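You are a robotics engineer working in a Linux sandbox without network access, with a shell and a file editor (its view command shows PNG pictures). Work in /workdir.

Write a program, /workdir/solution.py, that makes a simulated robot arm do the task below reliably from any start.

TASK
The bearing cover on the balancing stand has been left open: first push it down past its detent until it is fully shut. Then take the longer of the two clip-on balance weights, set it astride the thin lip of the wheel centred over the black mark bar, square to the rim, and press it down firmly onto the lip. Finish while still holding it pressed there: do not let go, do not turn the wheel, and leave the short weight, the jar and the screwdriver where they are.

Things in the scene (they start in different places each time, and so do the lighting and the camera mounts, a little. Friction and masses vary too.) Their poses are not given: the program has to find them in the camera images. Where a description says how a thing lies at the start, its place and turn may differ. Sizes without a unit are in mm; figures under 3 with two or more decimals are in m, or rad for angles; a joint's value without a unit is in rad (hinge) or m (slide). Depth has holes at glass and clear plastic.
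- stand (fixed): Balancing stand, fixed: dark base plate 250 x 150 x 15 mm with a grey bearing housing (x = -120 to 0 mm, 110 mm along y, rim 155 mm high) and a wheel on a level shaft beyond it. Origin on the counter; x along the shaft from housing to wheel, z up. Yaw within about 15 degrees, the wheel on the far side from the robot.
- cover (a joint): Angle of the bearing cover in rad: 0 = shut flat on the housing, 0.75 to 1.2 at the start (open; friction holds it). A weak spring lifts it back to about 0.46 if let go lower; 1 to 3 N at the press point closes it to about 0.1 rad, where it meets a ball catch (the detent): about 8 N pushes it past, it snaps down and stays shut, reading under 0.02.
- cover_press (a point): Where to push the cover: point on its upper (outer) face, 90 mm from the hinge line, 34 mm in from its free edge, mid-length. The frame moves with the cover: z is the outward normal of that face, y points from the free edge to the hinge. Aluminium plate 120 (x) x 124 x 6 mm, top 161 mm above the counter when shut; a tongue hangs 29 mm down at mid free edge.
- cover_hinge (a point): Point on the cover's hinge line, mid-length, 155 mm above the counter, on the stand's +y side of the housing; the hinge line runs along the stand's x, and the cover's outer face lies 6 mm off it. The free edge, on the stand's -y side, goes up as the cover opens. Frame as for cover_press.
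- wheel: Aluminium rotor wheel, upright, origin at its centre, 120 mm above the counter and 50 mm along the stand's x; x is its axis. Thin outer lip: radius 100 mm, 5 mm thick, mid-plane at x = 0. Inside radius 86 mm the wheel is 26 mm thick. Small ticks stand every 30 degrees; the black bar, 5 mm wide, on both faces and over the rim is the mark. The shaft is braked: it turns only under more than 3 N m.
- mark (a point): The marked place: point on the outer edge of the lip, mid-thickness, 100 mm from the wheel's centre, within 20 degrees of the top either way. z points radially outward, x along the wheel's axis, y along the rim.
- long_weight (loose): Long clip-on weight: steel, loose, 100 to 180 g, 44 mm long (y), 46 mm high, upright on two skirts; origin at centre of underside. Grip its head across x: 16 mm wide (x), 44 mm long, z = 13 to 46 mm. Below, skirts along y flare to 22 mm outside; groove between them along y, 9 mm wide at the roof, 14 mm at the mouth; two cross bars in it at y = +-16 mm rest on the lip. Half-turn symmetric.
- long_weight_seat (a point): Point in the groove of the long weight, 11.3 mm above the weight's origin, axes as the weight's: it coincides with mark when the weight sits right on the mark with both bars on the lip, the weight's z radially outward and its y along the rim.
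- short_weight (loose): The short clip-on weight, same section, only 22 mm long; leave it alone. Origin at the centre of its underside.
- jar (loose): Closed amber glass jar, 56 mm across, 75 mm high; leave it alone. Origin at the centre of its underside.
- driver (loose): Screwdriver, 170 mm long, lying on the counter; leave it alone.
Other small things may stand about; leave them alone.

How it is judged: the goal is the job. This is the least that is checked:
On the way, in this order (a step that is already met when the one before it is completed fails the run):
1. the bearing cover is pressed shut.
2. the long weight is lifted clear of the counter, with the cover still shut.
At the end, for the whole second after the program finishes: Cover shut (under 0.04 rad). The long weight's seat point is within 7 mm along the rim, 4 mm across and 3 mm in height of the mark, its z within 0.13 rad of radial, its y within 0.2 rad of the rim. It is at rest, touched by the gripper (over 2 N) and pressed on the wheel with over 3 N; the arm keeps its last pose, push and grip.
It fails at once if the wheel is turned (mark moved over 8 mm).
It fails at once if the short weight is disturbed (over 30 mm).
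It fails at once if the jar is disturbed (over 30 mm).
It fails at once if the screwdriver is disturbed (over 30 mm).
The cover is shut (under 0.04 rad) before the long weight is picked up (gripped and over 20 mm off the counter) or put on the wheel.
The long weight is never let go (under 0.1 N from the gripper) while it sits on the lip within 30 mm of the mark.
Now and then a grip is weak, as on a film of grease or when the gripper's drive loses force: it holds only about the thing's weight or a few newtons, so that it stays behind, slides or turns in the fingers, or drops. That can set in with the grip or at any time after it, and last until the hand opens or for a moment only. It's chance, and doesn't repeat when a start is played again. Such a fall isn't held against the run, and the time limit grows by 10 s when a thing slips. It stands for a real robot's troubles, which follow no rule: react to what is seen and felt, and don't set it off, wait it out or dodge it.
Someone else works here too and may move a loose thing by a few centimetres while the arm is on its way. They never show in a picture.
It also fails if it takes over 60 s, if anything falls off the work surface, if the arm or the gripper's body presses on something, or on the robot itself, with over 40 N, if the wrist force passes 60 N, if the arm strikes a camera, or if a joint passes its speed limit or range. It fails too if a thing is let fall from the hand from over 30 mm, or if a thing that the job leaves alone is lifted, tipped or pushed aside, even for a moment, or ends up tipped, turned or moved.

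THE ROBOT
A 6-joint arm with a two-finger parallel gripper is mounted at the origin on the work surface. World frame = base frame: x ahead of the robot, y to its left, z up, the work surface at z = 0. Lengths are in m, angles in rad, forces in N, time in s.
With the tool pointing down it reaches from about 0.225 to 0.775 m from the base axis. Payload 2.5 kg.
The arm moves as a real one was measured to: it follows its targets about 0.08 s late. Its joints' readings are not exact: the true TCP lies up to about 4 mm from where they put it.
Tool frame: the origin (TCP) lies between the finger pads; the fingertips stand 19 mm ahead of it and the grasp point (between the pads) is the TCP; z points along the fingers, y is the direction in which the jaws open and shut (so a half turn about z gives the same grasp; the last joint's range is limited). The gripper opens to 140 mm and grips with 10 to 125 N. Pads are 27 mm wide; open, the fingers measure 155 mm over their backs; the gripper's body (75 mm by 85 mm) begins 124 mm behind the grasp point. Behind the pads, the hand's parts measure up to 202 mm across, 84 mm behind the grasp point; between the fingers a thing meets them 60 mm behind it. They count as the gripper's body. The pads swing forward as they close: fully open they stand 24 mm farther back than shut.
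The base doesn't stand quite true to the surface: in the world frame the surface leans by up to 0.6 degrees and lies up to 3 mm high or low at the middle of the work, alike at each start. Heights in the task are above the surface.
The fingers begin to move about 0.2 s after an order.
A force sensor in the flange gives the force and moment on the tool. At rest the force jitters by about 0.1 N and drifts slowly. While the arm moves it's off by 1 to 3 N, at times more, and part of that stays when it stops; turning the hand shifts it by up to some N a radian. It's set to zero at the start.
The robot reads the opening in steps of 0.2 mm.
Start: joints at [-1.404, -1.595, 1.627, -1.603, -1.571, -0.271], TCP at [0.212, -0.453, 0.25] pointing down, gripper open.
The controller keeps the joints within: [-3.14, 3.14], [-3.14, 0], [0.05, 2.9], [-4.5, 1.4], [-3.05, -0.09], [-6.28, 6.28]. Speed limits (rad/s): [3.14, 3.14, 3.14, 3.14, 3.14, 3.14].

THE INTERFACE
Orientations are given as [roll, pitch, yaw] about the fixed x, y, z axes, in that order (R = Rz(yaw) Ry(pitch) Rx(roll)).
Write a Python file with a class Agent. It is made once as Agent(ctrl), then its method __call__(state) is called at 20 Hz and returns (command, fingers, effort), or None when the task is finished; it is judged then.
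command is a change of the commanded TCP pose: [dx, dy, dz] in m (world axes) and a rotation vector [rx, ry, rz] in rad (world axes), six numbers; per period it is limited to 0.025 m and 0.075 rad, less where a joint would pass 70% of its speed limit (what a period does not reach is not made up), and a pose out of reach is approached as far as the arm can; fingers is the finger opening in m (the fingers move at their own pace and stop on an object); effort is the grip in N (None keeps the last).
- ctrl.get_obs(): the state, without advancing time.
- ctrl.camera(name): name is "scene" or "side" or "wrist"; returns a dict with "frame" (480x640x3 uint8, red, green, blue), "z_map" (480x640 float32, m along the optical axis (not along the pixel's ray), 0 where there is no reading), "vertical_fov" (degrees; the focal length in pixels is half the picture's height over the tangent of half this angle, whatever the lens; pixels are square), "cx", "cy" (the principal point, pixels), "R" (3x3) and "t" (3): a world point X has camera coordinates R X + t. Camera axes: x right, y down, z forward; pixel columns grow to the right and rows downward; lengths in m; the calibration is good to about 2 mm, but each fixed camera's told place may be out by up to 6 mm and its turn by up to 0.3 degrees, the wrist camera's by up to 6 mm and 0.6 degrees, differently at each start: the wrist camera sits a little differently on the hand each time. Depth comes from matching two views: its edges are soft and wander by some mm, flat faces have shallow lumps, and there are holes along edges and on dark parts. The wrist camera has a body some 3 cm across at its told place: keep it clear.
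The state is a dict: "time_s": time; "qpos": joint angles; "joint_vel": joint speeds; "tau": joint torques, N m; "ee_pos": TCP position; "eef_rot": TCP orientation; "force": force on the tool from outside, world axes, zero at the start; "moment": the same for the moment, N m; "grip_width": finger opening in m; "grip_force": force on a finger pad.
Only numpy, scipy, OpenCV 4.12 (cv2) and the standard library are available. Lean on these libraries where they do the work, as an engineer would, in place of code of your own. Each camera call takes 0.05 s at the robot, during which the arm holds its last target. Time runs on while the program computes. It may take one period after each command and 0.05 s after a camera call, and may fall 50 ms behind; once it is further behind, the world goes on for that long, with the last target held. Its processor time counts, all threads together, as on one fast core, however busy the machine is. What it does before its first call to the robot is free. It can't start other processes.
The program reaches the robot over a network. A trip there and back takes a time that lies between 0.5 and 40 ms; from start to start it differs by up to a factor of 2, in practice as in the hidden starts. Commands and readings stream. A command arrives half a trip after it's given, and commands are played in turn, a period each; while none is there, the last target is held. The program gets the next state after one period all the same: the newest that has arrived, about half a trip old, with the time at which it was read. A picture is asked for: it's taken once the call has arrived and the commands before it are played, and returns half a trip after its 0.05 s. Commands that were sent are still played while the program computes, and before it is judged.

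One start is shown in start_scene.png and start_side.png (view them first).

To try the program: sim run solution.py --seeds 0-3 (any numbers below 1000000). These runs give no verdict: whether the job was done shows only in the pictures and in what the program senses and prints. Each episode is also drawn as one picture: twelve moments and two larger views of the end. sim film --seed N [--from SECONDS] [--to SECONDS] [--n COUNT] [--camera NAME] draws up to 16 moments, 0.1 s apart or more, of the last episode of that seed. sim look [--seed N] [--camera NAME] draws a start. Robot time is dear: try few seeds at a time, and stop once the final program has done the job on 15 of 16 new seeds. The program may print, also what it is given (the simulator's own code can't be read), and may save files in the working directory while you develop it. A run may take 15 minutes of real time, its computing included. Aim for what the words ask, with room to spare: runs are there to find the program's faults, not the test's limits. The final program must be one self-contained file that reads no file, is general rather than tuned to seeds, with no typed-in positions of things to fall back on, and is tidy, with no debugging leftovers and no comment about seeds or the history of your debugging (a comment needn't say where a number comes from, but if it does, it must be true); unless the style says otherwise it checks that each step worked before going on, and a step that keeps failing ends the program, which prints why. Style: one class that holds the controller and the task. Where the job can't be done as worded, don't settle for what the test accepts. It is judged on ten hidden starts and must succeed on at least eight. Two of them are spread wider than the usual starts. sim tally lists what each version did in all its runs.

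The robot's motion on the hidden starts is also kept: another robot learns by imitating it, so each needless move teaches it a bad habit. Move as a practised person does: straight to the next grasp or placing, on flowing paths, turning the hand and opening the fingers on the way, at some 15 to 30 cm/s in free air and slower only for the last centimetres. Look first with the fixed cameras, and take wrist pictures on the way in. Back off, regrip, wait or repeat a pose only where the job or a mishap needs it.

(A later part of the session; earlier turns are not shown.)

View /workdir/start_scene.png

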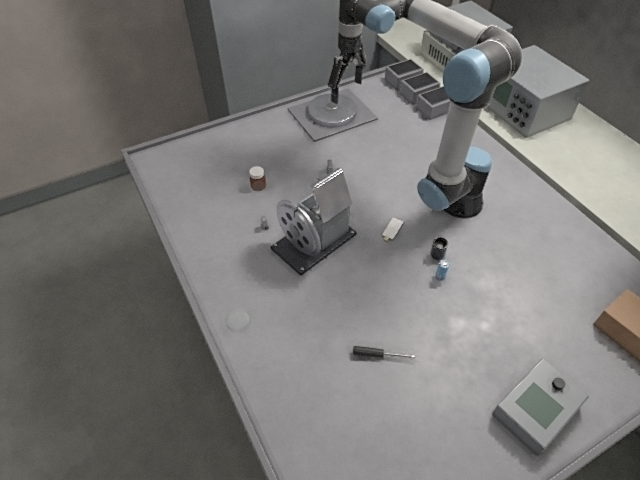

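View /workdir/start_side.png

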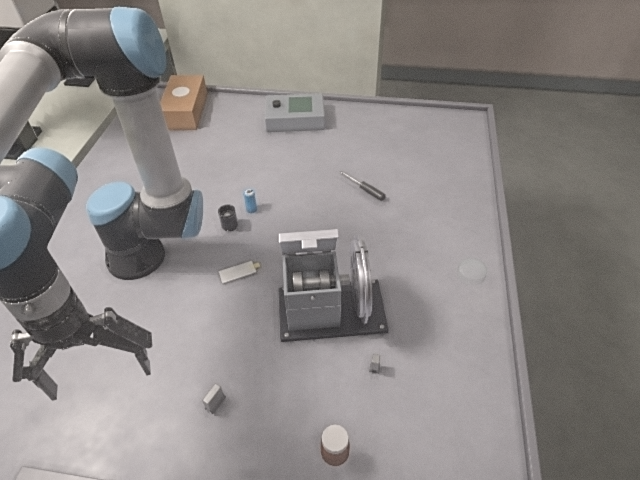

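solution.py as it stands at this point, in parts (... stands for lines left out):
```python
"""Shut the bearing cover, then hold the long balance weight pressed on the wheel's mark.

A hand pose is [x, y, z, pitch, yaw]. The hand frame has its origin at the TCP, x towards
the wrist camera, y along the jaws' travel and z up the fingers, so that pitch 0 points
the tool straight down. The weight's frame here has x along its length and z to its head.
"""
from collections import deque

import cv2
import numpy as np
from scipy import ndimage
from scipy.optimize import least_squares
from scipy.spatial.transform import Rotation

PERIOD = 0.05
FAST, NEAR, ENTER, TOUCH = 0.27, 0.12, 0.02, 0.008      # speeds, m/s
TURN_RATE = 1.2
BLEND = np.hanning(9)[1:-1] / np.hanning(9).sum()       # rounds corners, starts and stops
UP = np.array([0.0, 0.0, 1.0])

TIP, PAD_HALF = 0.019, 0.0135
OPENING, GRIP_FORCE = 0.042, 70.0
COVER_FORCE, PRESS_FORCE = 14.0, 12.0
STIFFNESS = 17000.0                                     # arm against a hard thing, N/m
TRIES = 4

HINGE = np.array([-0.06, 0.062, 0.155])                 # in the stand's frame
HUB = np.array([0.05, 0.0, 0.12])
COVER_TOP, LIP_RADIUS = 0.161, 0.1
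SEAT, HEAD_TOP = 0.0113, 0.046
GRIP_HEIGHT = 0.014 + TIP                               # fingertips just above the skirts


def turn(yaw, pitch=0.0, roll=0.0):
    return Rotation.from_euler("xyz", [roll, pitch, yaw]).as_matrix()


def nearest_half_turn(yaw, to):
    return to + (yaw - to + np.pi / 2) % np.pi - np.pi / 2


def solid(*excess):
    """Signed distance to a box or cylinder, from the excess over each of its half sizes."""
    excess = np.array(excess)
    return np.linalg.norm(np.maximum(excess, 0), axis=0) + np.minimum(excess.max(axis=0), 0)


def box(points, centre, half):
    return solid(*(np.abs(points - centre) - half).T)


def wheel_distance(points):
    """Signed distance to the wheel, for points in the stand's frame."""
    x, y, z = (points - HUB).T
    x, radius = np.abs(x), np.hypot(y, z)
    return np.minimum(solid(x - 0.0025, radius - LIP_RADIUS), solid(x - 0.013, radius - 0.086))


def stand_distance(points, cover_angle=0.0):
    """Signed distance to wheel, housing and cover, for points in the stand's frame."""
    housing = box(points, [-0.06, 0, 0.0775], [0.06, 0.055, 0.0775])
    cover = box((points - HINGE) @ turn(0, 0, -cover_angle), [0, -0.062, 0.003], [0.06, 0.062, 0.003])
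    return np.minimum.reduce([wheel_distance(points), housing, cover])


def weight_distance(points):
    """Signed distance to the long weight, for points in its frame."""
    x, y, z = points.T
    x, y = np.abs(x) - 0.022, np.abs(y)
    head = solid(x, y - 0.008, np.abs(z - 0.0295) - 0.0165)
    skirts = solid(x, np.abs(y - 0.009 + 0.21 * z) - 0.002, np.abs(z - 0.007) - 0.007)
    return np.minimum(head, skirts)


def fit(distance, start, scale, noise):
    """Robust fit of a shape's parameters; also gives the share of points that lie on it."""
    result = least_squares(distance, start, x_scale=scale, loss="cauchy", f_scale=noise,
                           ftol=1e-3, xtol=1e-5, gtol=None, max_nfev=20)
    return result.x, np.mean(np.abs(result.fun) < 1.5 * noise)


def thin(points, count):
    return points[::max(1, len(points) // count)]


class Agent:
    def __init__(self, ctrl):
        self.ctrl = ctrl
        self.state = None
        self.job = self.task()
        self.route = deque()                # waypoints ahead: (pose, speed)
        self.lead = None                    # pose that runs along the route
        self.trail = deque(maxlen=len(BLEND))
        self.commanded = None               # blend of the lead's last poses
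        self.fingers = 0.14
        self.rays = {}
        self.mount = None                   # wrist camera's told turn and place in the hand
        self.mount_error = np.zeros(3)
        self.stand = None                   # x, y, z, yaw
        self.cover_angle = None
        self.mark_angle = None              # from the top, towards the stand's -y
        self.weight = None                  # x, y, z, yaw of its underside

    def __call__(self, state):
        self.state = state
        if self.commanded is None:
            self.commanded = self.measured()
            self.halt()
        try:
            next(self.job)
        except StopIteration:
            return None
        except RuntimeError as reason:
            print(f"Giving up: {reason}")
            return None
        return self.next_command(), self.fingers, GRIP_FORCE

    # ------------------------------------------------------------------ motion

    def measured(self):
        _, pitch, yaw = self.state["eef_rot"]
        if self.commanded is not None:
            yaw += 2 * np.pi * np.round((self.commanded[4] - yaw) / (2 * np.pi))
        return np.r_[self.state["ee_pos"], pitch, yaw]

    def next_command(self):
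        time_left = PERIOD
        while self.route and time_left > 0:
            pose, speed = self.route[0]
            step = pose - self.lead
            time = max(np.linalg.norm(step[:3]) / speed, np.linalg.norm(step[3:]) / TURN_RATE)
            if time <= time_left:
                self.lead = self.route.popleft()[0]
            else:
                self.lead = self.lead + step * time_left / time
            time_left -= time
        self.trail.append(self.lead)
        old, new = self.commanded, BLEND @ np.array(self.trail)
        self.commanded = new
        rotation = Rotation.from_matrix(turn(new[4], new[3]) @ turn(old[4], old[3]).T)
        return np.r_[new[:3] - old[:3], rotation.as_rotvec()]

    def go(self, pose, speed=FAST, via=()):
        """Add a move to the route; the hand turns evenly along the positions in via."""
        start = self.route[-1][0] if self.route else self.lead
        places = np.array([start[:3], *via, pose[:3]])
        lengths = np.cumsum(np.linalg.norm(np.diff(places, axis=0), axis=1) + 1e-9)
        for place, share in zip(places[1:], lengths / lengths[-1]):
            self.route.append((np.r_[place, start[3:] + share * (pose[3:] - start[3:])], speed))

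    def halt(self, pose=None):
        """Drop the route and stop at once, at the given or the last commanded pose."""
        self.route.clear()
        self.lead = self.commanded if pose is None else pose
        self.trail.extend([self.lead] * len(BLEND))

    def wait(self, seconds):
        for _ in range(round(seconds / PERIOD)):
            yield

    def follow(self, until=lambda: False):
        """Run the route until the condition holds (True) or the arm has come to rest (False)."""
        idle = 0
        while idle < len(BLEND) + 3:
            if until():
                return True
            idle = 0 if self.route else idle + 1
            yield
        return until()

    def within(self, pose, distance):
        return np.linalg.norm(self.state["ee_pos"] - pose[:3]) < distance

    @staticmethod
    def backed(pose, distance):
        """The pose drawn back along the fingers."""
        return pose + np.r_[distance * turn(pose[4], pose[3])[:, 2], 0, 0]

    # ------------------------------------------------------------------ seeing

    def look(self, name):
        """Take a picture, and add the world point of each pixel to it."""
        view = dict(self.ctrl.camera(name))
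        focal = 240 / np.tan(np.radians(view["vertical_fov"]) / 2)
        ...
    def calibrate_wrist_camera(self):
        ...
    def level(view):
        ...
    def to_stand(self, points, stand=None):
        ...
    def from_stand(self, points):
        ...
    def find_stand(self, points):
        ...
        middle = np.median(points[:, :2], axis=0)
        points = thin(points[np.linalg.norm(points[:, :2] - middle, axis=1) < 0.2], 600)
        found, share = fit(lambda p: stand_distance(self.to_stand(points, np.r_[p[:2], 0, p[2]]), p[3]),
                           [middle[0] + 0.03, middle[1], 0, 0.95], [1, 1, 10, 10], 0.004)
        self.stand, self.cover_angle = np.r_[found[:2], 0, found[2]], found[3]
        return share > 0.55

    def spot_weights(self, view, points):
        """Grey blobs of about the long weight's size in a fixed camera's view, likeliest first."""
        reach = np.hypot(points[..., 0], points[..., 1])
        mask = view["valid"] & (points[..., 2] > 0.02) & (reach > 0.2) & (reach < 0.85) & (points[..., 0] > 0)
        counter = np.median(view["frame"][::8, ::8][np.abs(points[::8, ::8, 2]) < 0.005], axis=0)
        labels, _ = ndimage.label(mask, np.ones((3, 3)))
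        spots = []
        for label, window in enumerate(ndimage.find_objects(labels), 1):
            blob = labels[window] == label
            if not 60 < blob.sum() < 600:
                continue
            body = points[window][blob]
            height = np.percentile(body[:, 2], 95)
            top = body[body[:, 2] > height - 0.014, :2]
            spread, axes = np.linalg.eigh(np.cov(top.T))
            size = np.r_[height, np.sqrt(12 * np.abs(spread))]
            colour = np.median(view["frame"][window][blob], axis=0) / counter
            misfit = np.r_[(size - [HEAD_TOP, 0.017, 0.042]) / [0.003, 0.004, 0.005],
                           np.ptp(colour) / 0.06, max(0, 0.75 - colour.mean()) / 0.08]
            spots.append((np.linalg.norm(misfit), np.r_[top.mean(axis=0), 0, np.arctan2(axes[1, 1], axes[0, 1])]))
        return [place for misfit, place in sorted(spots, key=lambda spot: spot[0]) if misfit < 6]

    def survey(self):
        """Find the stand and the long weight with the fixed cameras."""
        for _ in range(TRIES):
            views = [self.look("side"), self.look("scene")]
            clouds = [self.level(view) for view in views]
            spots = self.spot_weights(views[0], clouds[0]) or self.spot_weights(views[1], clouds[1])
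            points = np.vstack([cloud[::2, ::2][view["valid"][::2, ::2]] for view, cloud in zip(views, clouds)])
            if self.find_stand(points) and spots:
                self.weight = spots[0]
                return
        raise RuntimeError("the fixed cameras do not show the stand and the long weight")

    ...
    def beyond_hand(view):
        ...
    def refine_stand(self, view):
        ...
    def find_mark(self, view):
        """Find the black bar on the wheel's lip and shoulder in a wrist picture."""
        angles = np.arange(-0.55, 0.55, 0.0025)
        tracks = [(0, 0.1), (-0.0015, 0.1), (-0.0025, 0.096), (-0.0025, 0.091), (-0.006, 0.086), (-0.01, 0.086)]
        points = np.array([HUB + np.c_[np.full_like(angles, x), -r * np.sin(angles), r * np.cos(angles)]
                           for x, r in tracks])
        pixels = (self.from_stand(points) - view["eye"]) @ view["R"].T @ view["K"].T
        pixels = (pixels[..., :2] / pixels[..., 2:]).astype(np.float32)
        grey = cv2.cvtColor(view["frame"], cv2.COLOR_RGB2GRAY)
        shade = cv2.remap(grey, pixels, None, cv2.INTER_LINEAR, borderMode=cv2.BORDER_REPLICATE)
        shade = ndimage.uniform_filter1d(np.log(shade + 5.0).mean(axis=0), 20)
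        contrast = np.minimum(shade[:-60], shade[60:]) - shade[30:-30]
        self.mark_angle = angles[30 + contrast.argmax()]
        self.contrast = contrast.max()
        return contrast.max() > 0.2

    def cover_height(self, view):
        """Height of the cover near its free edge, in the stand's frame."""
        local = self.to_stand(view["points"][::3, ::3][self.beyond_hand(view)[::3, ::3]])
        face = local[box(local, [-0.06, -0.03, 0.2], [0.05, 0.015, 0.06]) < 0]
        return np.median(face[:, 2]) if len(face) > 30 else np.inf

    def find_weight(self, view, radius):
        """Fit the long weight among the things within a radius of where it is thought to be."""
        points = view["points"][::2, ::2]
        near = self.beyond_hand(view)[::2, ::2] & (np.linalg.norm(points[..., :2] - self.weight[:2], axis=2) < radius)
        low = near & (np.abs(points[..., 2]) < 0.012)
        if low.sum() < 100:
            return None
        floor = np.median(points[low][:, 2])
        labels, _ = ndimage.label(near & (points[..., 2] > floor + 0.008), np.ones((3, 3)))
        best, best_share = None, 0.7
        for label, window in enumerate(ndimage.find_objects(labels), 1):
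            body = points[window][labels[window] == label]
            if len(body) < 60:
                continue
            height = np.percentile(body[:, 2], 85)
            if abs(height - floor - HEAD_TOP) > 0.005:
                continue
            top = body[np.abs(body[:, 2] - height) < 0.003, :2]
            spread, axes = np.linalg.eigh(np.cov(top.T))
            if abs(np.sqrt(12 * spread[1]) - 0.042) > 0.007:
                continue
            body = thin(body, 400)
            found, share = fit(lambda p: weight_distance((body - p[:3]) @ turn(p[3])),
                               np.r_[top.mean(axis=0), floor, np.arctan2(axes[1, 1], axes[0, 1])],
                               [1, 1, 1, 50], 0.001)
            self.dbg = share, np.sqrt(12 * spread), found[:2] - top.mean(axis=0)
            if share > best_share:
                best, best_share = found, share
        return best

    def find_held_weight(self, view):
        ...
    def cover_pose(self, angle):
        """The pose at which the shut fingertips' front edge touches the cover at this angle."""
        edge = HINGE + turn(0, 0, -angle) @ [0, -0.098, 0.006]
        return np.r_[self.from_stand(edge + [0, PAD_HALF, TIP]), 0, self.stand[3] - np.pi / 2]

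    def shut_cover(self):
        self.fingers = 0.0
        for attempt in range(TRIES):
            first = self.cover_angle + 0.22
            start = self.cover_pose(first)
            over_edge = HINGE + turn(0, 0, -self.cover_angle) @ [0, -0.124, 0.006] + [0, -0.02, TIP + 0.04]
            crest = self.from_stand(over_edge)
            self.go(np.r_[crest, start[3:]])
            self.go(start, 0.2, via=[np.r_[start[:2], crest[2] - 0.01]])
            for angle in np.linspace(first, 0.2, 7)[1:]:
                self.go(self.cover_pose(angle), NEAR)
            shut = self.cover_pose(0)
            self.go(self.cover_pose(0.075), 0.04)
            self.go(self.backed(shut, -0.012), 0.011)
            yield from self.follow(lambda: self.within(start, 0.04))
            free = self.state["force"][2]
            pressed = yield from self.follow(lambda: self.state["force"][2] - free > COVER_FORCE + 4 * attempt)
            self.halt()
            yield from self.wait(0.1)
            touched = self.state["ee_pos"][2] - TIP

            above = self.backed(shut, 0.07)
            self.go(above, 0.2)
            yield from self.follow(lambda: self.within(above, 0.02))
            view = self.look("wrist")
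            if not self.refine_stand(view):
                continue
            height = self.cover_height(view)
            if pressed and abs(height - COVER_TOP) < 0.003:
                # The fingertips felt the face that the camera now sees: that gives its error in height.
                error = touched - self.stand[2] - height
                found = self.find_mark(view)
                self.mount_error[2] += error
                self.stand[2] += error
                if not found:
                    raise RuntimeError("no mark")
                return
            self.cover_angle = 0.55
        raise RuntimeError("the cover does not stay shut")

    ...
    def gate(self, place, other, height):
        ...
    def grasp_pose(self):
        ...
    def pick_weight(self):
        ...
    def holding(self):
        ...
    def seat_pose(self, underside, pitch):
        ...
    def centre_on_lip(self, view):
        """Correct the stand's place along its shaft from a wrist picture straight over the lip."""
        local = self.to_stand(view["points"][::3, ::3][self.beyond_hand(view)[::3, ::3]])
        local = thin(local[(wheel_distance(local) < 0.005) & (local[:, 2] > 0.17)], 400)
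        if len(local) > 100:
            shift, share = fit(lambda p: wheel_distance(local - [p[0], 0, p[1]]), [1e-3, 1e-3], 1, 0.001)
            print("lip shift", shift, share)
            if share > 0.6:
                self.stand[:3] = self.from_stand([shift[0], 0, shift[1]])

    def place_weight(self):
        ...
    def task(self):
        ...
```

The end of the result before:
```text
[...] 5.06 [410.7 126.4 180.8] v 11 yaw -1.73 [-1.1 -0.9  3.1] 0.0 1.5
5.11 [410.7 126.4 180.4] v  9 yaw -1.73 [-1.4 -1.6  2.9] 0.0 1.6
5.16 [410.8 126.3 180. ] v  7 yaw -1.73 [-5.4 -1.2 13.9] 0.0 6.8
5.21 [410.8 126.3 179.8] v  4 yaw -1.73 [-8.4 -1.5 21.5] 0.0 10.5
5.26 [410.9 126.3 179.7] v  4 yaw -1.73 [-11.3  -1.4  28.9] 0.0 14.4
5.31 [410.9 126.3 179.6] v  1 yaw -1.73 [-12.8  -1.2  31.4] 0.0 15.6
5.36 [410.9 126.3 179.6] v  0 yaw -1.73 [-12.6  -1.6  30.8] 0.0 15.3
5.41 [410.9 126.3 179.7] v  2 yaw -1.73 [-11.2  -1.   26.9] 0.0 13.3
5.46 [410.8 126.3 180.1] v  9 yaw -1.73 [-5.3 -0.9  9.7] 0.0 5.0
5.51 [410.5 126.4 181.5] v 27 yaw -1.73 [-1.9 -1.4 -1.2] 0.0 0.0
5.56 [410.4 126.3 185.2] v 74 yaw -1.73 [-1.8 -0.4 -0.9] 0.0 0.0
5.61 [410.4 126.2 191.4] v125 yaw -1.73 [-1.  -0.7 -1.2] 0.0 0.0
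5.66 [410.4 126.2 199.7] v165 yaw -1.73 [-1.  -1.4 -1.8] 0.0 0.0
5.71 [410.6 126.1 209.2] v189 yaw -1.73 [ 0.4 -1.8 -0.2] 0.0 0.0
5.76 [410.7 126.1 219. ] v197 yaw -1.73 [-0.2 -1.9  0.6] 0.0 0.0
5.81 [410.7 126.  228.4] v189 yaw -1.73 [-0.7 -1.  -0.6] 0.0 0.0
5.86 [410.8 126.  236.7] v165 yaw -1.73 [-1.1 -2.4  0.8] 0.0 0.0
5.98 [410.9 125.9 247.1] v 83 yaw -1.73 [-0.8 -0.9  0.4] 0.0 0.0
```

```bash
cd /workdir; cat > p4.py <<'E'
import pickle,numpy as np,cv2
from solution import *
np.set_printoptions(precision=4,suppress=True,linewidth=150)
class C:
    def camera(s,n): return s.v
log,pics=pickle.load(open('data/x0.pkl','rb'))
c=C(); a=Agent(c); a.state=pics['start']['st']; c.v=pics['start']; a.calibrate_wrist_camera()
S=pics['stand']
for n in ('above','arc','shut','up','m2','m3'):
    a.stand=np.r_[S[:2],0,S[2]]; c.v=pics[n]; v=a.look('wrist'); ok=a.refine_stand(v); a.find_mark(v)
    m=a.from_stand(HUB+[0,-.1*np.sin(a.mark_angle),.1*np.cos(a.mark_angle)])
    print(n,ok,round(a.mark_angle,3),round(a.contrast,2),m*1e3)
    if n=='m2':
        L=a.to_stand(v['points'][v['valid']]); k=(np.abs(L[:,2]-.015)<.003)&(np.abs(L[:,1])<.06)&(L[:,0]>0)&(L[:,0]<.2); print('plate x max',np.percentile(L[k,0],99))
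# UR5e FK
q=pics['start']['st']['qpos']; d=[.1625,0,0,.1333,.0997,.0996]; A=[0,-.425,-.3922,0,0,0]; al=[np.pi/2,0,0,np.pi/2,-np.pi/2,0]
T=np.eye(4)
for i in range(6):
    ct,st,ca,sa=np.cos(q[i]),np.sin(q[i]),np.cos(al[i]),np.sin(al[i])
    T=T@np.array([[ct,-st*ca,st*sa,A[i]*ct],[st,ct*ca,-ct*sa,A[i]*st],[0,sa,ca,d[i]],[0,0,0,1]]); print(T[:3,3])
ims=[]
for s in (0,1,2,3,4,5,6,7,12):
    log,p=pickle.load(open(f'data/r{s}.pkl','rb')); a=Agent(c); a.mount=p[3]['mount']; a.mount_error=p[3]['merr']; a.stand=p[3]['stand']; c.v=p[3]; v=a.look('wrist'); a.refine_stand(v); a.find_mark(v)
    im=v['frame'][...,::-1].copy()
    for an,col in((-.36,(0,0,255)),(.36,(0,0,255)),(a.mark_angle,(0,255,0))):
        for x,r in((0,.1),(-.012,.086)):
            u=(a.from_stand(HUB+[x,-r*np.sin(an),r*np.cos(an)])-v['eye'])@v['R'].T@v['K'].T; cv2.circle(im,tuple((u[:2]/u[2]).round().astype(int).tolist()),2,col,-1)
    ims.append(im[100:,:400])
cv2.imwrite('pics/a.png',np.vstack([np.hstack(ims[i:i+3]) for i in (0,3,6)]))
E
python3 p4.py
```

View /workdir/pics/a.png

```text
above True 0.28 0.9 [586.2064 -91.6301 218.7275]
arc True 0.285 1.04 [584.8181 -90.6875 217.5829]
shut True 0.307 1.06 [584.1821 -91.3338 219.0973]
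up True 0.287 1.06 [585.0437 -91.031  217.8599]
m2 True 0.295 0.73 [585.9645 -92.0346 218.0182]
plate x max 0.10731444887273334
m3 True 0.297 0.7 [585.4555 -91.9622 217.9507]
[0.     0.     0.1625]
[ 0.0017 -0.0099  0.5874]
[-0.0633  0.3766  0.5746]
[-0.1948  0.3545  0.5746]
[-0.2113  0.4529  0.5746]
[-0.2113  0.4529  0.475 ]
```

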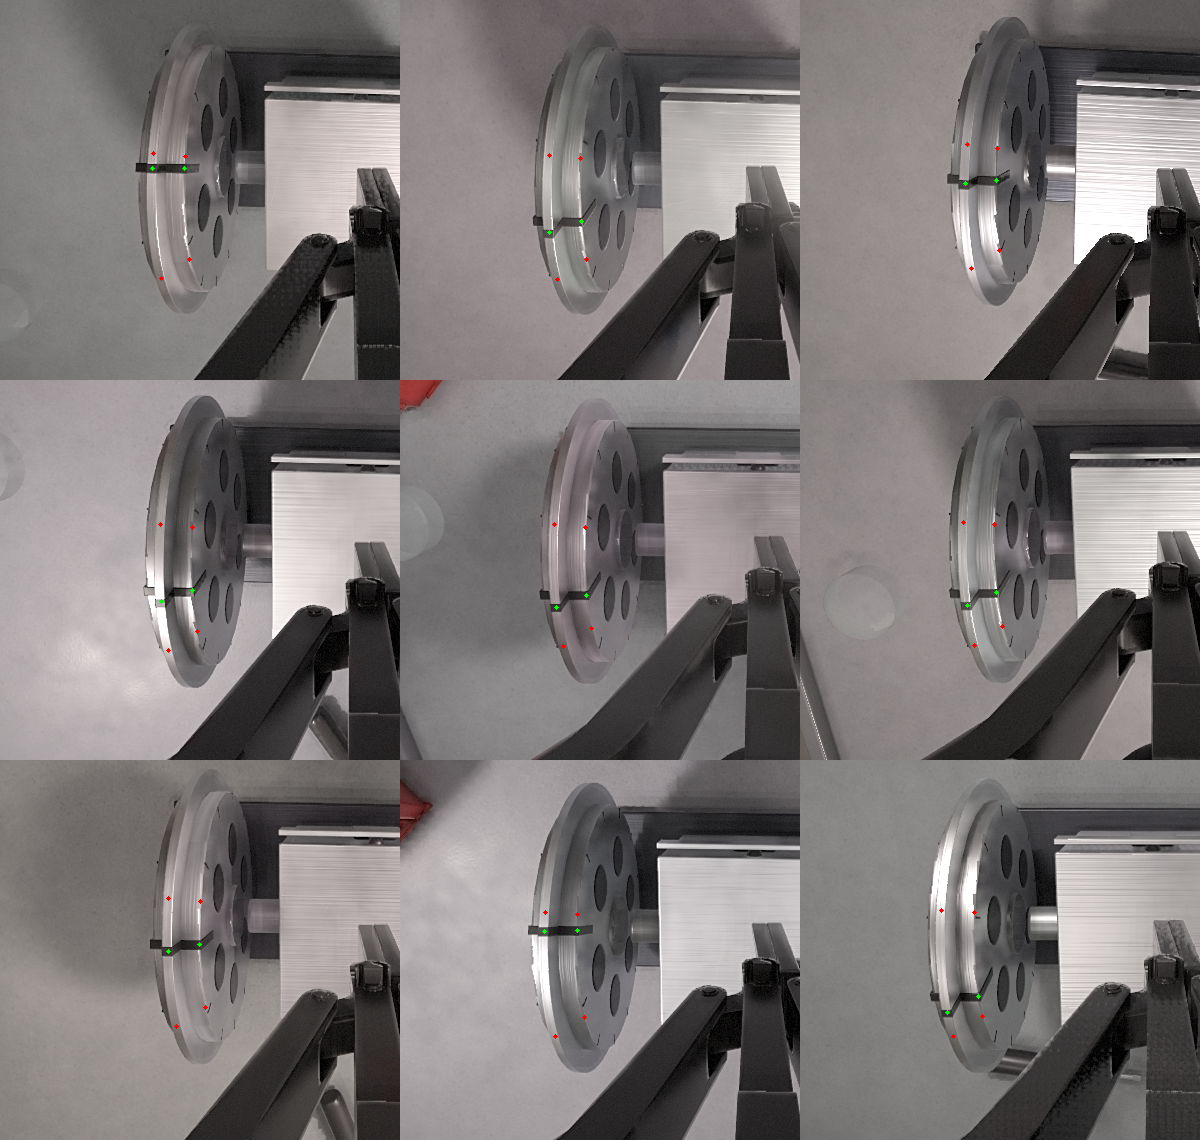

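```bash
cd /workdir; cp solution.py v1.py; cat > build.py <<'E'
s=open('v1.py').read()
def between(a,b): return s[s.index(a):s.index(b)]
head='''"""Shut the bearing cover, then hold the long balance weight pressed on the wheel's mark.

A hand pose is [x, y, z, pitch, yaw]. The hand frame has its origin at the TCP, x towards
the wrist camera, y along the jaws' travel and z up the fingers, so that pitch 0 points
the tool straight down. The weight's frame here has its origin at the weight's middle,
x along its length and z towards its head.
"""
from collections import deque
from itertools import product

import cv2
import numpy as np
from scipy import ndimage
from scipy.optimize import least_squares
from scipy.spatial.distance import cdist
from scipy.spatial.transform import Rotation

PERIOD = 0.05
FAST, BRISK, NEAR, CLOSE, ENTER, TOUCH = 0.27, 0.2, 0.12, 0.07, 0.02, 0.008    # speeds, m/s
TURN_RATE = 1.2
BLEND = np.hanning(9)[1:-1] / np.hanning(9).sum()       # rounds corners, starts and stops
UP = np.array([0.0, 0.0, 1.0])
TRIES = 4

TIP, PAD_HALF = 0.019, 0.0135
OPENING, WIDE_OPENING = 0.038, 0.064                    # round the weight's width and length
GRIP_FORCE, COVER_FORCE, PRESS_FORCE, FIRM = 70.0, 14.0, 15.0, 6.0
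STIFFNESS = 17000.0                                     # arm against a hard thing, N/m

HINGE = np.array([-0.06, 0.062, 0.155])                 # in the stand's frame
HUB = np.array([0.05, 0.0, 0.12])
PLATE_TOP, COVER_TOP, LIP_RADIUS = 0.015, 0.161, 0.1
OVER_EMPTY, OVER_LOADED = 0.26, 0.28                    # TCP heights that clear the wheel

HALF_HEIGHT = 0.023
SEAT = 0.0113 - HALF_HEIGHT                             # along the weight's z
GRIP = 0.013 + TIP - HALF_HEIGHT                        # TCP there, with the tips at the skirts' top
# The ways the weight can rest: its roll, its pitch and the height of its middle.
LIES = {"upright": (0.0, 0.0, HALF_HEIGHT), "side": (1.636, 0.0, 0.0095),
        "end": (0.0, np.pi / 2, 0.022), "head": (np.pi, 0.0, HALF_HEIGHT)}


def turn(yaw, pitch=0.0, roll=0.0):
    return Rotation.from_euler("xyz", [roll, pitch, yaw]).as_matrix()


def nearest(angle, to, step=2 * np.pi):
    """The angle, shifted by whole steps to lie nearest to another."""
    return angle + step * np.round((to - angle) / step)


'''
geo=between('def solid','def stand_distance')+'''def stand_distance(points, cover_angle=0.0):
    """Signed distance to the whole stand, for points in its frame."""
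    plate = box(points, [-0.015, 0, 0.0075], [0.125, 0.075, 0.0075])
    housing = box(points, [-0.06, 0, 0.0775], [0.06, 0.055, 0.0775])
    cover = box((points - HINGE) @ turn(0, 0, -cover_angle), [0, -0.062, 0.003], [0.06, 0.062, 0.003])
    return np.minimum.reduce([wheel_distance(points), plate, housing, cover])


def weight_distance(points):
    """Signed distance to the long weight, for points in its frame."""
    x, y, z = np.abs(points[:, 0]) - 0.022, np.abs(points[:, 1]), points[:, 2] + HALF_HEIGHT
    head = solid(x, y - 0.008, np.abs(z - 0.0295) - 0.0165)
    skirts = solid(x, np.abs(y - 0.009 + 0.21 * z) - 0.002, np.abs(z - 0.007) - 0.007)
    return np.minimum(head, skirts)


def hand_spheres(opening):
    """Rows of centre and radius that outline the fingers, their links, the body and the camera."""
    pads = [(x, side * (opening / 2 + 0.004), z, 0.004)
            for x, side, z in product((-0.01, 0, 0.01), (-1, 1), np.arange(-0.015, 0.05, 0.01))]
    links = [(0, side * (opening / 2 + out), z, 0.018)
             for side, (out, z) in product((-1, 1), ((0.008, 0.055), (0.028, 0.085), (0.028, 0.115)))]
    body = [(0, 0, z, 0.055) for z in np.arange(0.16, 0.33, 0.04)]
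    return np.array(pads + links + body + [(0.078, 0.021, 0.205, 0.025)])


'''+between('def fit(','class Agent')
cls='''class Agent:
    def __init__(self, ctrl):
        self.ctrl = ctrl
        self.state = None
        self.job = self.task()
        self.route = deque()                # waypoints ahead: (pose, speed)
        self.lead = None                    # pose that runs along the route
        self.trail = deque(maxlen=len(BLEND))
        self.commanded = None               # blend of the lead's last poses
        self.fingers = 0.0
        self.rays = {}
        self.mount = None                   # wrist camera's told turn and place in the hand
        self.mount_error = np.zeros(3)
        self.stand = None                   # x, y, z, yaw
        self.cover_angle = None
        self.mark_angle = None              # from the top, towards the stand's -y
        self.weight = None                  # x, y, z, yaw of its middle, where it last rested
        self.lie = "upright"
        self.may_have_fallen = False
        self.other_spots = []               # less likely places of the weight
        self.neighbours = np.empty((0, 3))  # points on the things around it

'''+between('    def __call__','    def measured')+'''    def measured(self):
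        _, pitch, yaw = self.state["eef_rot"]
        if self.commanded is not None:
            yaw = nearest(yaw, self.commanded[4])
        return np.r_[self.state["ee_pos"], pitch, yaw]

'''+between('    def next_command','    def go(')+'''    def route_end(self):
        return self.route[-1][0] if self.route else self.lead

    def go(self, pose, speed=FAST, via=()):
        """Add a move to the route; the hand turns evenly along the positions in via."""
        start = self.route_end()
        places = np.array([start[:3], *via, pose[:3]])
        lengths = np.cumsum(np.linalg.norm(np.diff(places, axis=0), axis=1) + 1e-9)
        for place, share in zip(places[1:], lengths / lengths[-1]):
            self.route.append((np.r_[place, start[3:] + share * (pose[3:] - start[3:])], speed))

    def travel(self, pose, height):
        """Add a straight move, raised to the height where it passes over the stand."""
        line = np.linspace(self.route_end()[:3], pose[:3], 40)
        over = line[np.all(np.abs(self.to_stand(line)[:, :2] - [-0.035, 0]) < 0.14, axis=1)]
        over[:, 2] = np.maximum(over[:, 2], self.stand[2] + height)
        self.go(pose, via=over[[0, -1]] if len(over) else ())

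'''+between('    def halt','    # ------------------------------------------------------------------ seeing')+'''    def touch(self, pose, direction, force, overrun):
        """Come in slowly along a direction to the pose, and go on until the force is felt.

        Gives a function that reads the force of the contact along that direction.
        """
        back = np.r_[-direction, 0, 0]
        self.go(pose + 0.014 * back, CLOSE)
        self.go(pose + 0.003 * back, ENTER)
        self.go(pose - overrun * back, TOUCH)
        free = self.state["force"].copy()

        def push():
            return (free - self.state["force"]) @ direction

        yield from self.follow(lambda: push() > force)
        self.halt()
        return push

    def clearance(self, pose, opening):
        """Gap between the hand at this pose and the stand or the weight's neighbours."""
        spheres = hand_spheres(opening)
        hand = turn(pose[4], pose[3])
        wrist = pose[:3] + 0.325 * hand[:, 2]
        if not 0.24 < np.hypot(*wrist[:2]) < np.sqrt(0.84 ** 2 - (wrist[2] - 0.16) ** 2):
            return -np.inf                  # out of the arm's reach
        centres, radii = pose[:3] + spheres[:, :3] @ hand.T, spheres[:, 3]
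        gap = (stand_distance(self.to_stand(centres)) - radii).min()
        if len(self.neighbours) > 10:       # a few stray points are not a thing
            gap = min(gap, np.partition((cdist(self.neighbours, centres) - radii).min(axis=1), 10)[10])
        return gap

    def close_fingers(self, width):
        """Close on a thing of this width; tells whether it is then held at full force."""
        self.fingers = 0.0
        for _ in range(16):
            yield
            if self.state["grip_force"] > 0.6 * GRIP_FORCE:
                break
        return self.grip_sound(width)

    def holding(self, width=0.016):
        return abs(self.state["grip_width"] - width) < 0.006

    def grip_sound(self, width=0.016):
        return self.holding(width) and self.state["grip_force"] > 0.5 * GRIP_FORCE

    def open_fingers(self, opening):
        self.fingers = opening
        for _ in range(16):
            yield
            if self.state["grip_width"] > opening - 0.006:
                break

'''+between('    # ------------------------------------------------------------------ seeing','    def spot_weights')
spot=between('    def spot_weights','    def find_weight')
spot=spot.replace('[HEAD_TOP, 0.017','[2 * HALF_HEIGHT, 0.017').replace('''            spots.append((np.linalg.norm(misfit), np.r_[top.mean(axis=0), 0, np.arctan2(axes[1, 1], axes[0, 1])]))
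''','''            place = np.r_[top.mean(axis=0), HALF_HEIGHT, np.arctan2(axes[1, 1], axes[0, 1])]
            spots.append((np.linalg.norm(misfit), place))
''').replace('self.weight = spots[0]','self.weight, *self.other_spots = spots').replace("        self.contrast = contrast.max()\n","").replace('contrast.max() > 0.2','contrast.max() > 0.25')
rest=open('rest.txt').read()
open('solution.py','w').write(head+geo+cls+spot+rest)
E
cat > rest.txt <<'E'
    def centre_on_lip(self, view):
        """Correct the stand's place along its shaft from a wrist picture straight over the lip."""
        local = self.to_stand(view["points"][::3, ::3][self.beyond_hand(view)[::3, ::3]])
        local = thin(local[(wheel_distance(local) < 0.005) & (local[:, 2] > 0.17)], 400)
        if len(local) > 100:
            shift, share = fit(lambda p: wheel_distance(local - [p[0], 0, p[1]]), [1e-3, 1e-3], 1, 0.001)
            if share > 0.6:
                self.stand[:3] = self.from_stand([shift[0], 0, 0])

    def fit_weight(self, body, floor):
        """The best fit of the resting weight to a blob's points: (share on it, place, lie)."""
        height = np.percentile(body[:, 2], 85)
        top = body[np.abs(body[:, 2] - height) < 0.004, :2]
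        middle, size, angle = cv2.minAreaRect(top)
        fits = [(0.0, None, None)]
        if not 0.037 < max(size) < 0.053:
            return fits[0]
        body = thin(body, 400)
        for lie in LIES if self.may_have_fallen else ["upright"]:
            roll, pitch, half = LIES[lie]
            supports = floor + np.array([0, PLATE_TOP, COVER_TOP])
            if np.abs(height - 2 * half - supports).min() > 0.005 or (lie == "side") != (min(size) > 0.033):
                continue

            def distance(place):
                return weight_distance((body - place[:3]) @ turn(place[3], pitch, roll))

            starts = [np.r_[middle, height - half, np.radians(angle + 90 * k)] for k in range(4)]
            starts.sort(key=lambda start: np.minimum(np.abs(distance(start)), 0.004).mean())
            for start in starts[:2 if lie in ("side", "end") else 1]:
                place, share = fit(distance, start, [1, 1, 1, 50], 0.001)
                fits.append((share, place, lie))
        return max(fits, key=lambda found: found[0])

    def find_weight(self, view, radius):
        """Find the long weight within a radius of where it is thought to be, in a wrist picture."""
        points = view["points"][::2, ::2]
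        jump = ndimage.morphological_gradient(np.where(view["valid"], view["z_map"], np.nan)[::2, ::2], 2) > 0.025
        near = self.beyond_hand(view)[::2, ::2] & ~jump
        near &= np.hypot(points[..., 0] - self.weight[0], points[..., 1] - self.weight[1]) < radius
        low = points[near & (np.abs(points[..., 2] - self.stand[2]) < 0.008)]
        floor = np.median(low[:, 2]) if len(low) > 100 else self.stand[2]
        raised = near & (points[..., 2] > floor + 0.008)
        raised[raised] = stand_distance(self.to_stand(points[raised])) > 0.006
        labels, _ = ndimage.label(raised, np.ones((3, 3)))
        best_share = 0.0
        for label, window in enumerate(ndimage.find_objects(labels), 1):
            body = points[window][labels[window] == label]
            if len(body) < 60:
                continue
            share, place, lie = self.fit_weight(body, floor)
            if share > max(best_share, 0.7):
                best_share, self.weight, self.lie = share, place, lie
                others = points[raised & (labels != label)]
                local = (others - place[:3]) @ turn(place[3], LIES[lie][1], LIES[lie][0])
                self.neighbours = thin(others[weight_distance(local) > 0.008], 1500)
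        return best_share > 0

    def find_held_weight(self, view):
        """The weight's middle in the hand frame and its pitch there, or None."""
        slab = view["valid"] & (np.abs(view["in_hand"][..., 1]) < 0.005)
        points, world = view["in_hand"][slab], view["points"][slab]
        points = points[(box(points, [0, 0, -0.01], [0.05, 0.01, 0.04]) < 0)
                        & (stand_distance(self.to_stand(world)) > 0.004)]
        if len(points) < 200:
            return None
        points = thin(points, 400)
        for pitch, drop in product((0, 0.5, -0.5), (0, 0.012)):
            found, share = fit(lambda p: weight_distance((points - [p[0], 0, p[1]]) @ turn(0, p[2])),
                               [0, -GRIP - drop, pitch], [1, 1, 50], 0.001)
            if share > 0.75:
                return np.array([found[0], 0, found[1]]), found[2]
        return None

    # ------------------------------------------------------------------ the cover

    def cover_pose(self, angle):
        """The pose at which the shut fingertips' front edge touches the cover at this angle."""
        edge = HINGE + turn(0, 0, -angle) @ [0, -0.098, 0.006]
        return np.r_[self.from_stand(edge + [0, PAD_HALF, TIP]), 0, self.stand[3] - np.pi / 2]

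    def push_cover(self, force):
        """Reach over the cover's edge and swing it down until it stops; gives the tips' height."""
        first = self.cover_angle + 0.22
        start = self.cover_pose(first)
        edge = HINGE + turn(0, 0, -self.cover_angle) @ [0, -0.124, 0.006]
        crest = self.from_stand(edge + [0, -0.02, TIP + 0.04])
        self.go(np.r_[crest, start[3:]])
        self.go(start, BRISK, via=[np.r_[start[:2], crest[2] - 0.01]])
        for angle in np.linspace(first, 0.2, 7)[1:]:
            self.go(self.cover_pose(angle), NEAR)
        self.go(self.cover_pose(0.075), 0.04)
        self.go(self.backed(self.cover_pose(0), -0.012), 0.011)
        yield from self.follow(lambda: self.within(start, 0.04))
        free = self.state["force"][2]
        yield from self.follow(lambda: self.state["force"][2] - free > force)
        self.halt(self.measured())
        return self.state["ee_pos"][2] - TIP

    def inspect_stand(self):
        """Rise from the cover and measure wheel and mark; gives the cover's height."""
        for attempt in range(TRIES):
            above = self.backed(self.cover_pose(0), 0.08 + 0.02 * attempt)
            above[:3] += turn(self.stand[3]) @ [0.015 * attempt, 0.025 * attempt, 0]
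            self.go(above, BRISK)
            yield from self.follow(lambda: self.within(above, 0.05))
            if attempt == 0:
                self.head_for_weight()
            yield from self.follow(lambda: self.state["ee_pos"][2] > above[2] - 0.03)
            view = self.look("wrist")
            if self.refine_stand(view) and self.find_mark(view):
                return self.cover_height(view)
            self.route.clear()
        raise RuntimeError("the wrist camera does not show the wheel and its mark")

    def shut_cover(self):
        for attempt in range(TRIES):
            touched = yield from self.push_cover(COVER_FORCE + 4 * attempt)
            height = yield from self.inspect_stand()
            if abs(height - COVER_TOP) < 0.003:
                # The fingertips felt the face that the camera now sees: that gives its error in height.
                error = touched - self.stand[2] - height
                self.mount_error[2] += error
                self.stand[2] += error
                return
            self.route.clear()
            self.cover_angle = 0.55
        raise RuntimeError("the cover does not stay shut")

    # ------------------------------------------------------------------ picking the weight up

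    def grasp_pose(self):
        """The grasp across the upright weight's head that leaves the least turning to the wheel."""
        yaw = nearest(self.weight[3], self.stand[3] - np.pi / 2, np.pi)
        return np.r_[self.weight[:3] + GRIP * UP, 0, yaw]

    def head_for_weight(self):
        high = self.backed(self.grasp_pose(), 0.13)
        self.travel(high, OVER_EMPTY)
        return high

    def search(self):
        """Look for the weight from above: where it was last, then at other likely places."""
        around = [self.weight + [x, y, 0, 0] for x, y in ((0, -0.12), (0.12, 0), (0, 0.12), (-0.12, 0))]
        others = [] if self.may_have_fallen else self.other_spots
        for guess in [self.weight, *others, *around]:
            yaw = self.lead[4]
            place = guess[:2] - 0.05 * turn(yaw)[:2, 0]
            place *= np.clip(np.linalg.norm(place), 0.3, 0.72) / np.linalg.norm(place)
            pose = np.r_[place, self.stand[2] + OVER_LOADED, 0, yaw]
            self.travel(pose, OVER_EMPTY)
            yield from self.follow(lambda: self.within(pose, 0.01))
            self.weight = guess
            if self.find_weight(self.look("wrist"), 0.2):
                return
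        raise RuntimeError("the long weight is nowhere to be seen")

    def approach_weight(self):
        """Come in above the weight and look at it; tells whether it was seen."""
        self.fingers = OPENING
        self.route.clear()
        high = self.head_for_weight()
        self.go(self.backed(high, -0.04), NEAR)
        yield from self.follow(lambda: self.within(high, 0.015))
        return self.find_weight(self.look("wrist"), 0.12)

    def lower_round_weight(self):
        """Bring the fingers round the head, with a last look just above it in case it was moved."""
        for _ in range(TRIES):
            grasp = self.grasp_pose()
            hover = self.backed(grasp, 0.054)
            self.route.clear()
            self.go(hover, NEAR)
            self.go(self.backed(grasp, 0.039), 0.045)
            yield from self.follow(lambda: self.within(hover, 0.006))
            if not self.find_weight(self.look("wrist"), 0.09) or self.lie != "upright":
                return False
            expected, grasp = grasp, self.grasp_pose()
            grasp[4] = nearest(grasp[4], expected[4], np.pi)
            if np.linalg.norm((grasp - expected) * [1, 1, 1, 0, 0.04]) < 0.007:
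                break
        else:
            return False
        if self.clearance(grasp, OPENING) < 0:
            raise RuntimeError("there is no room for the hand at the long weight")
        self.route.clear()
        self.go(self.backed(grasp, 0.034), CLOSE)
        self.go(grasp, CLOSE)
        free = self.state["force"][2]
        yield from self.follow(lambda: self.within(grasp, 0.01) or self.state["force"][2] - free > 8)
        if self.within(grasp, 0.01):
            return True
        self.halt(self.backed(self.measured(), 0.002))
        self.go(hover, NEAR)
        yield from self.follow()
        return False

    def plan_quarter_turn(self):
        """Poses to grip the fallen weight with a leaning hand and to set it down a quarter turn on."""
        roll, pitch, half = LIES[self.lie]
        axes, middle = turn(self.weight[3], pitch, roll), self.weight[:3]
        floor = middle[2] - half
        width, opening = (0.016, OPENING) if self.lie == "end" else (0.044, WIDE_OPENING)
        rising = [axes[:, 1], -axes[:, 1]] if self.lie == "head" else [axes[:, 2]]
        landing = np.r_[middle[:2], floor + (0.011 if self.lie == "head" else HALF_HEIGHT)]
        plans = []
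        for axis, side, lean in product(rising, (1, -1), (0.8, 0.55, 1.0)):
            yaw = nearest(np.arctan2(side * axis[1], side * axis[0]), self.stand[3] - np.pi / 2)
            hand = turn(yaw, side * lean)
            tcp = middle + 0.005 * axes[:, 2] + 0.012 * hand[:, 2]
            tcp[2] = max(tcp[2], floor + 0.003 + TIP * np.cos(lean) + PAD_HALF * np.sin(lean))
            take = np.r_[tcp, side * lean, yaw]
            if self.clearance(take, opening) < 0.001:
                continue
            for swing in (0, 0.8, -0.8, 1.6, -1.6):
                put = np.r_[landing, take[3] - side * np.arccos(axis[2]), yaw + swing]
                put[:3] += turn(put[4], put[3]) @ hand.T @ (tcp - middle)
                if self.clearance(put, opening) > 0.001:
                    plans.append((abs(yaw - self.lead[4]) + abs(swing) + 8 * abs(lean - 0.8), take, put))
        if not plans:
            raise RuntimeError(f"the long weight has fallen on its {self.lie} where the hand can't right it")
        _, take, put = min(plans, key=lambda plan: plan[0])
        return take, put, width, opening

    def right_weight(self):
        """Roll the fallen weight a quarter turn towards upright."""
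        take, put, width, opening = self.plan_quarter_turn()
        raised = np.r_[UP, 0, 0]
        self.fingers = opening
        self.route.clear()
        self.go(self.backed(take, 0.04) + 0.06 * raised, BRISK)
        self.go(self.backed(take, 0.04), NEAR)
        self.go(take, CLOSE)
        yield from self.follow(lambda: self.within(take, 0.004))
        if (yield from self.close_fingers(width)):
            self.go(take + 0.025 * raised, NEAR)
            self.go(put + 0.025 * raised, NEAR)
            yield from self.follow(lambda: not self.route or not self.holding(width))
            yield from self.wait(0.3)
            if self.holding(width):
                yield from self.touch(put, -UP, 4, 0.006)
        yield from self.open_fingers(opening)
        self.route.clear()
        clear = self.backed(self.lead, 0.04) + 0.02 * raised
        self.go(clear, NEAR)
        self.go(clear + 0.04 * raised, BRISK)
        yield from self.follow(lambda: not self.route)
        self.weight[2] = put[2] - GRIP
        self.weight[3] = put[4]

    def pick_weight(self):
        for _ in range(3 * TRIES):
            if not (yield from self.approach_weight()):
                self.route.clear()
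                yield from self.search()
            elif self.lie != "upright":
                yield from self.right_weight()
            elif (yield from self.lower_round_weight()):
                while (yield from self.close_fingers(0.016)):
                    return
                yield from self.open_fingers(OPENING)
        raise RuntimeError("the long weight can't be gripped")

    # ------------------------------------------------------------------ seating the weight

    @staticmethod
    def holding_pose(middle, pitch, yaw, held):
        """The hand pose that gives the weight this pose, for the way it is held."""
        offset, slip = held
        return np.r_[middle - turn(yaw, pitch - slip) @ offset, pitch - slip, yaw]

    def radial(self):
        return turn(self.stand[3] - np.pi / 2, self.mark_angle)[:, 2]

    def seat_pose(self, held=(-GRIP * UP, 0.0)):
        middle = self.from_stand(HUB) + (LIP_RADIUS - SEAT) * self.radial()
        return self.holding_pose(middle, self.mark_angle, self.stand[3] - np.pi / 2, held)

    @staticmethod
    def sits_within(held, shift, pitch):
        return held is not None and np.linalg.norm(held[0] + GRIP * UP) < shift and abs(held[1]) < pitch

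    def carry_weight(self):
        """Lift the weight and bring it over the mark; gives how it is held there, or None."""
        out = np.r_[self.radial(), 0, 0]
        hover = self.seat_pose() + 0.045 * out
        lifted = self.backed(self.route_end(), 0.07)
        self.go(lifted, BRISK)
        self.travel(hover, OVER_LOADED)
        self.go(hover - 0.02 * out, CLOSE)
        for pose, shift, pitch in ((lifted, 0.005, 0.12), (hover, 0.018, 0.4)):
            yield from self.follow(lambda: self.within(pose, 0.015) or not self.grip_sound())
            if not self.grip_sound():
                return None
            view = self.look("wrist")
            held = self.find_held_weight(view)
            if not self.sits_within(held, shift, pitch):
                return None
        self.centre_on_lip(view)
        return held

    def press_weight(self, held):
        """Seat the weight and press it; tells whether it is seen and felt to sit right."""
        out = np.r_[self.radial(), 0, 0]
        for _ in range(TRIES):
            self.route.clear()
            # A weight that slides back up the fingers is caught by them on its flared skirts.
            overrun = max(0, -GRIP - held[0][2]) + 0.007
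            seat = self.seat_pose(held)
            push = yield from self.touch(seat, -out[:3], FIRM, overrun)
            yield from self.wait(0.2)
            for _ in range(30):
                lack = PRESS_FORCE - push()
                if abs(lack) < 2.5 or (seat - self.lead) @ out > overrun:
                    break
                self.halt(self.lead - out * np.clip(0.25 * lack / STIFFNESS, -0.0003, 0.0003))
                yield
            yield from self.wait(0.2)
            view = self.look("wrist")
            held = self.find_held_weight(view)
            yield
            if held is None or not self.holding():
                raise RuntimeError("the long weight has come out of the fingers at the wheel")
            error = self.measured() - self.seat_pose(held)
            along, _, height = error[:3] @ turn(seat[4], self.mark_angle)
            if abs(along) < 0.0035 and abs(height) < 0.0025 and abs(error[3]) < 0.07:
                return push() > FIRM
            self.go(self.lead + 0.006 * out, ENTER)
            yield from self.follow()
            view = self.look("wrist")
            held = self.find_held_weight(view) or held
            self.centre_on_lip(view)
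        raise RuntimeError("the long weight does not seat on the mark")

    def lift_off_lip(self):
        """Take the weight off the wheel for a new grip; it is never left behind there."""
        out = np.r_[self.radial(), 0, 0]
        pressing = self.lead
        self.go(pressing + 0.016 * out, 0.04)
        yield from self.follow()
        if not self.sits_within(self.find_held_weight(self.look("wrist")), 0.01, 0.4):
            self.go(pressing, ENTER)
            yield from self.follow()
            raise RuntimeError("the grip is too weak to press the weight firmly or to lift it off again")
        self.go(pressing + 0.04 * out, CLOSE)

    def put_weight_back(self):
        """After a slip or a weak grip: stand the weight where it came from and let go of it."""
        rest = self.holding_pose(self.weight[:3], 0, self.grasp_pose()[4], (-GRIP * UP, 0.0))
        rest[4] = nearest(rest[4], self.lead[4], np.pi)
        hover = self.backed(rest, np.clip(self.lead[2] - rest[2], 0, 0.04))
        if not self.within(np.r_[rest[:2], self.state["ee_pos"][2]], 0.01):
            self.travel(self.backed(rest, 0.07), OVER_LOADED)
        self.go(hover, NEAR)
        yield from self.follow(lambda: self.within(hover, 0.004) or not self.holding())
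        if self.holding():
            held = self.find_held_weight(self.look("wrist")) or (-GRIP * UP, 0.0)
            pose = self.holding_pose(self.weight[:3], 0, rest[4], held)
            yield from self.touch(pose, -UP, 3, 0.002)
        else:
            self.route.clear()
            self.weight[:2] = self.state["ee_pos"][:2]
        self.may_have_fallen = True
        yield from self.open_fingers(OPENING)
        self.go(self.backed(self.lead, 0.04), NEAR)
        yield from self.follow(lambda: not self.route)

    def task(self):
        self.calibrate_wrist_camera()
        self.survey()
        yield from self.shut_cover()
        for _ in range(TRIES):
            yield from self.pick_weight()
            held = yield from self.carry_weight()
            if held is not None:
                if (yield from self.press_weight(held)):
                    print("The cover is shut and the long weight is held pressed on the mark.")
                    return
                yield from self.lift_off_lip()
            else:
                self.route.clear()
            print("The grip on the long weight gave way: taking a new one.")
            yield from self.put_weight_back()
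        raise RuntimeError("the grip on the long weight keeps giving way")
E
python3 build.py; python3 -c "import solution"; wc -l solution.py
```

```text
800 solution.py
```

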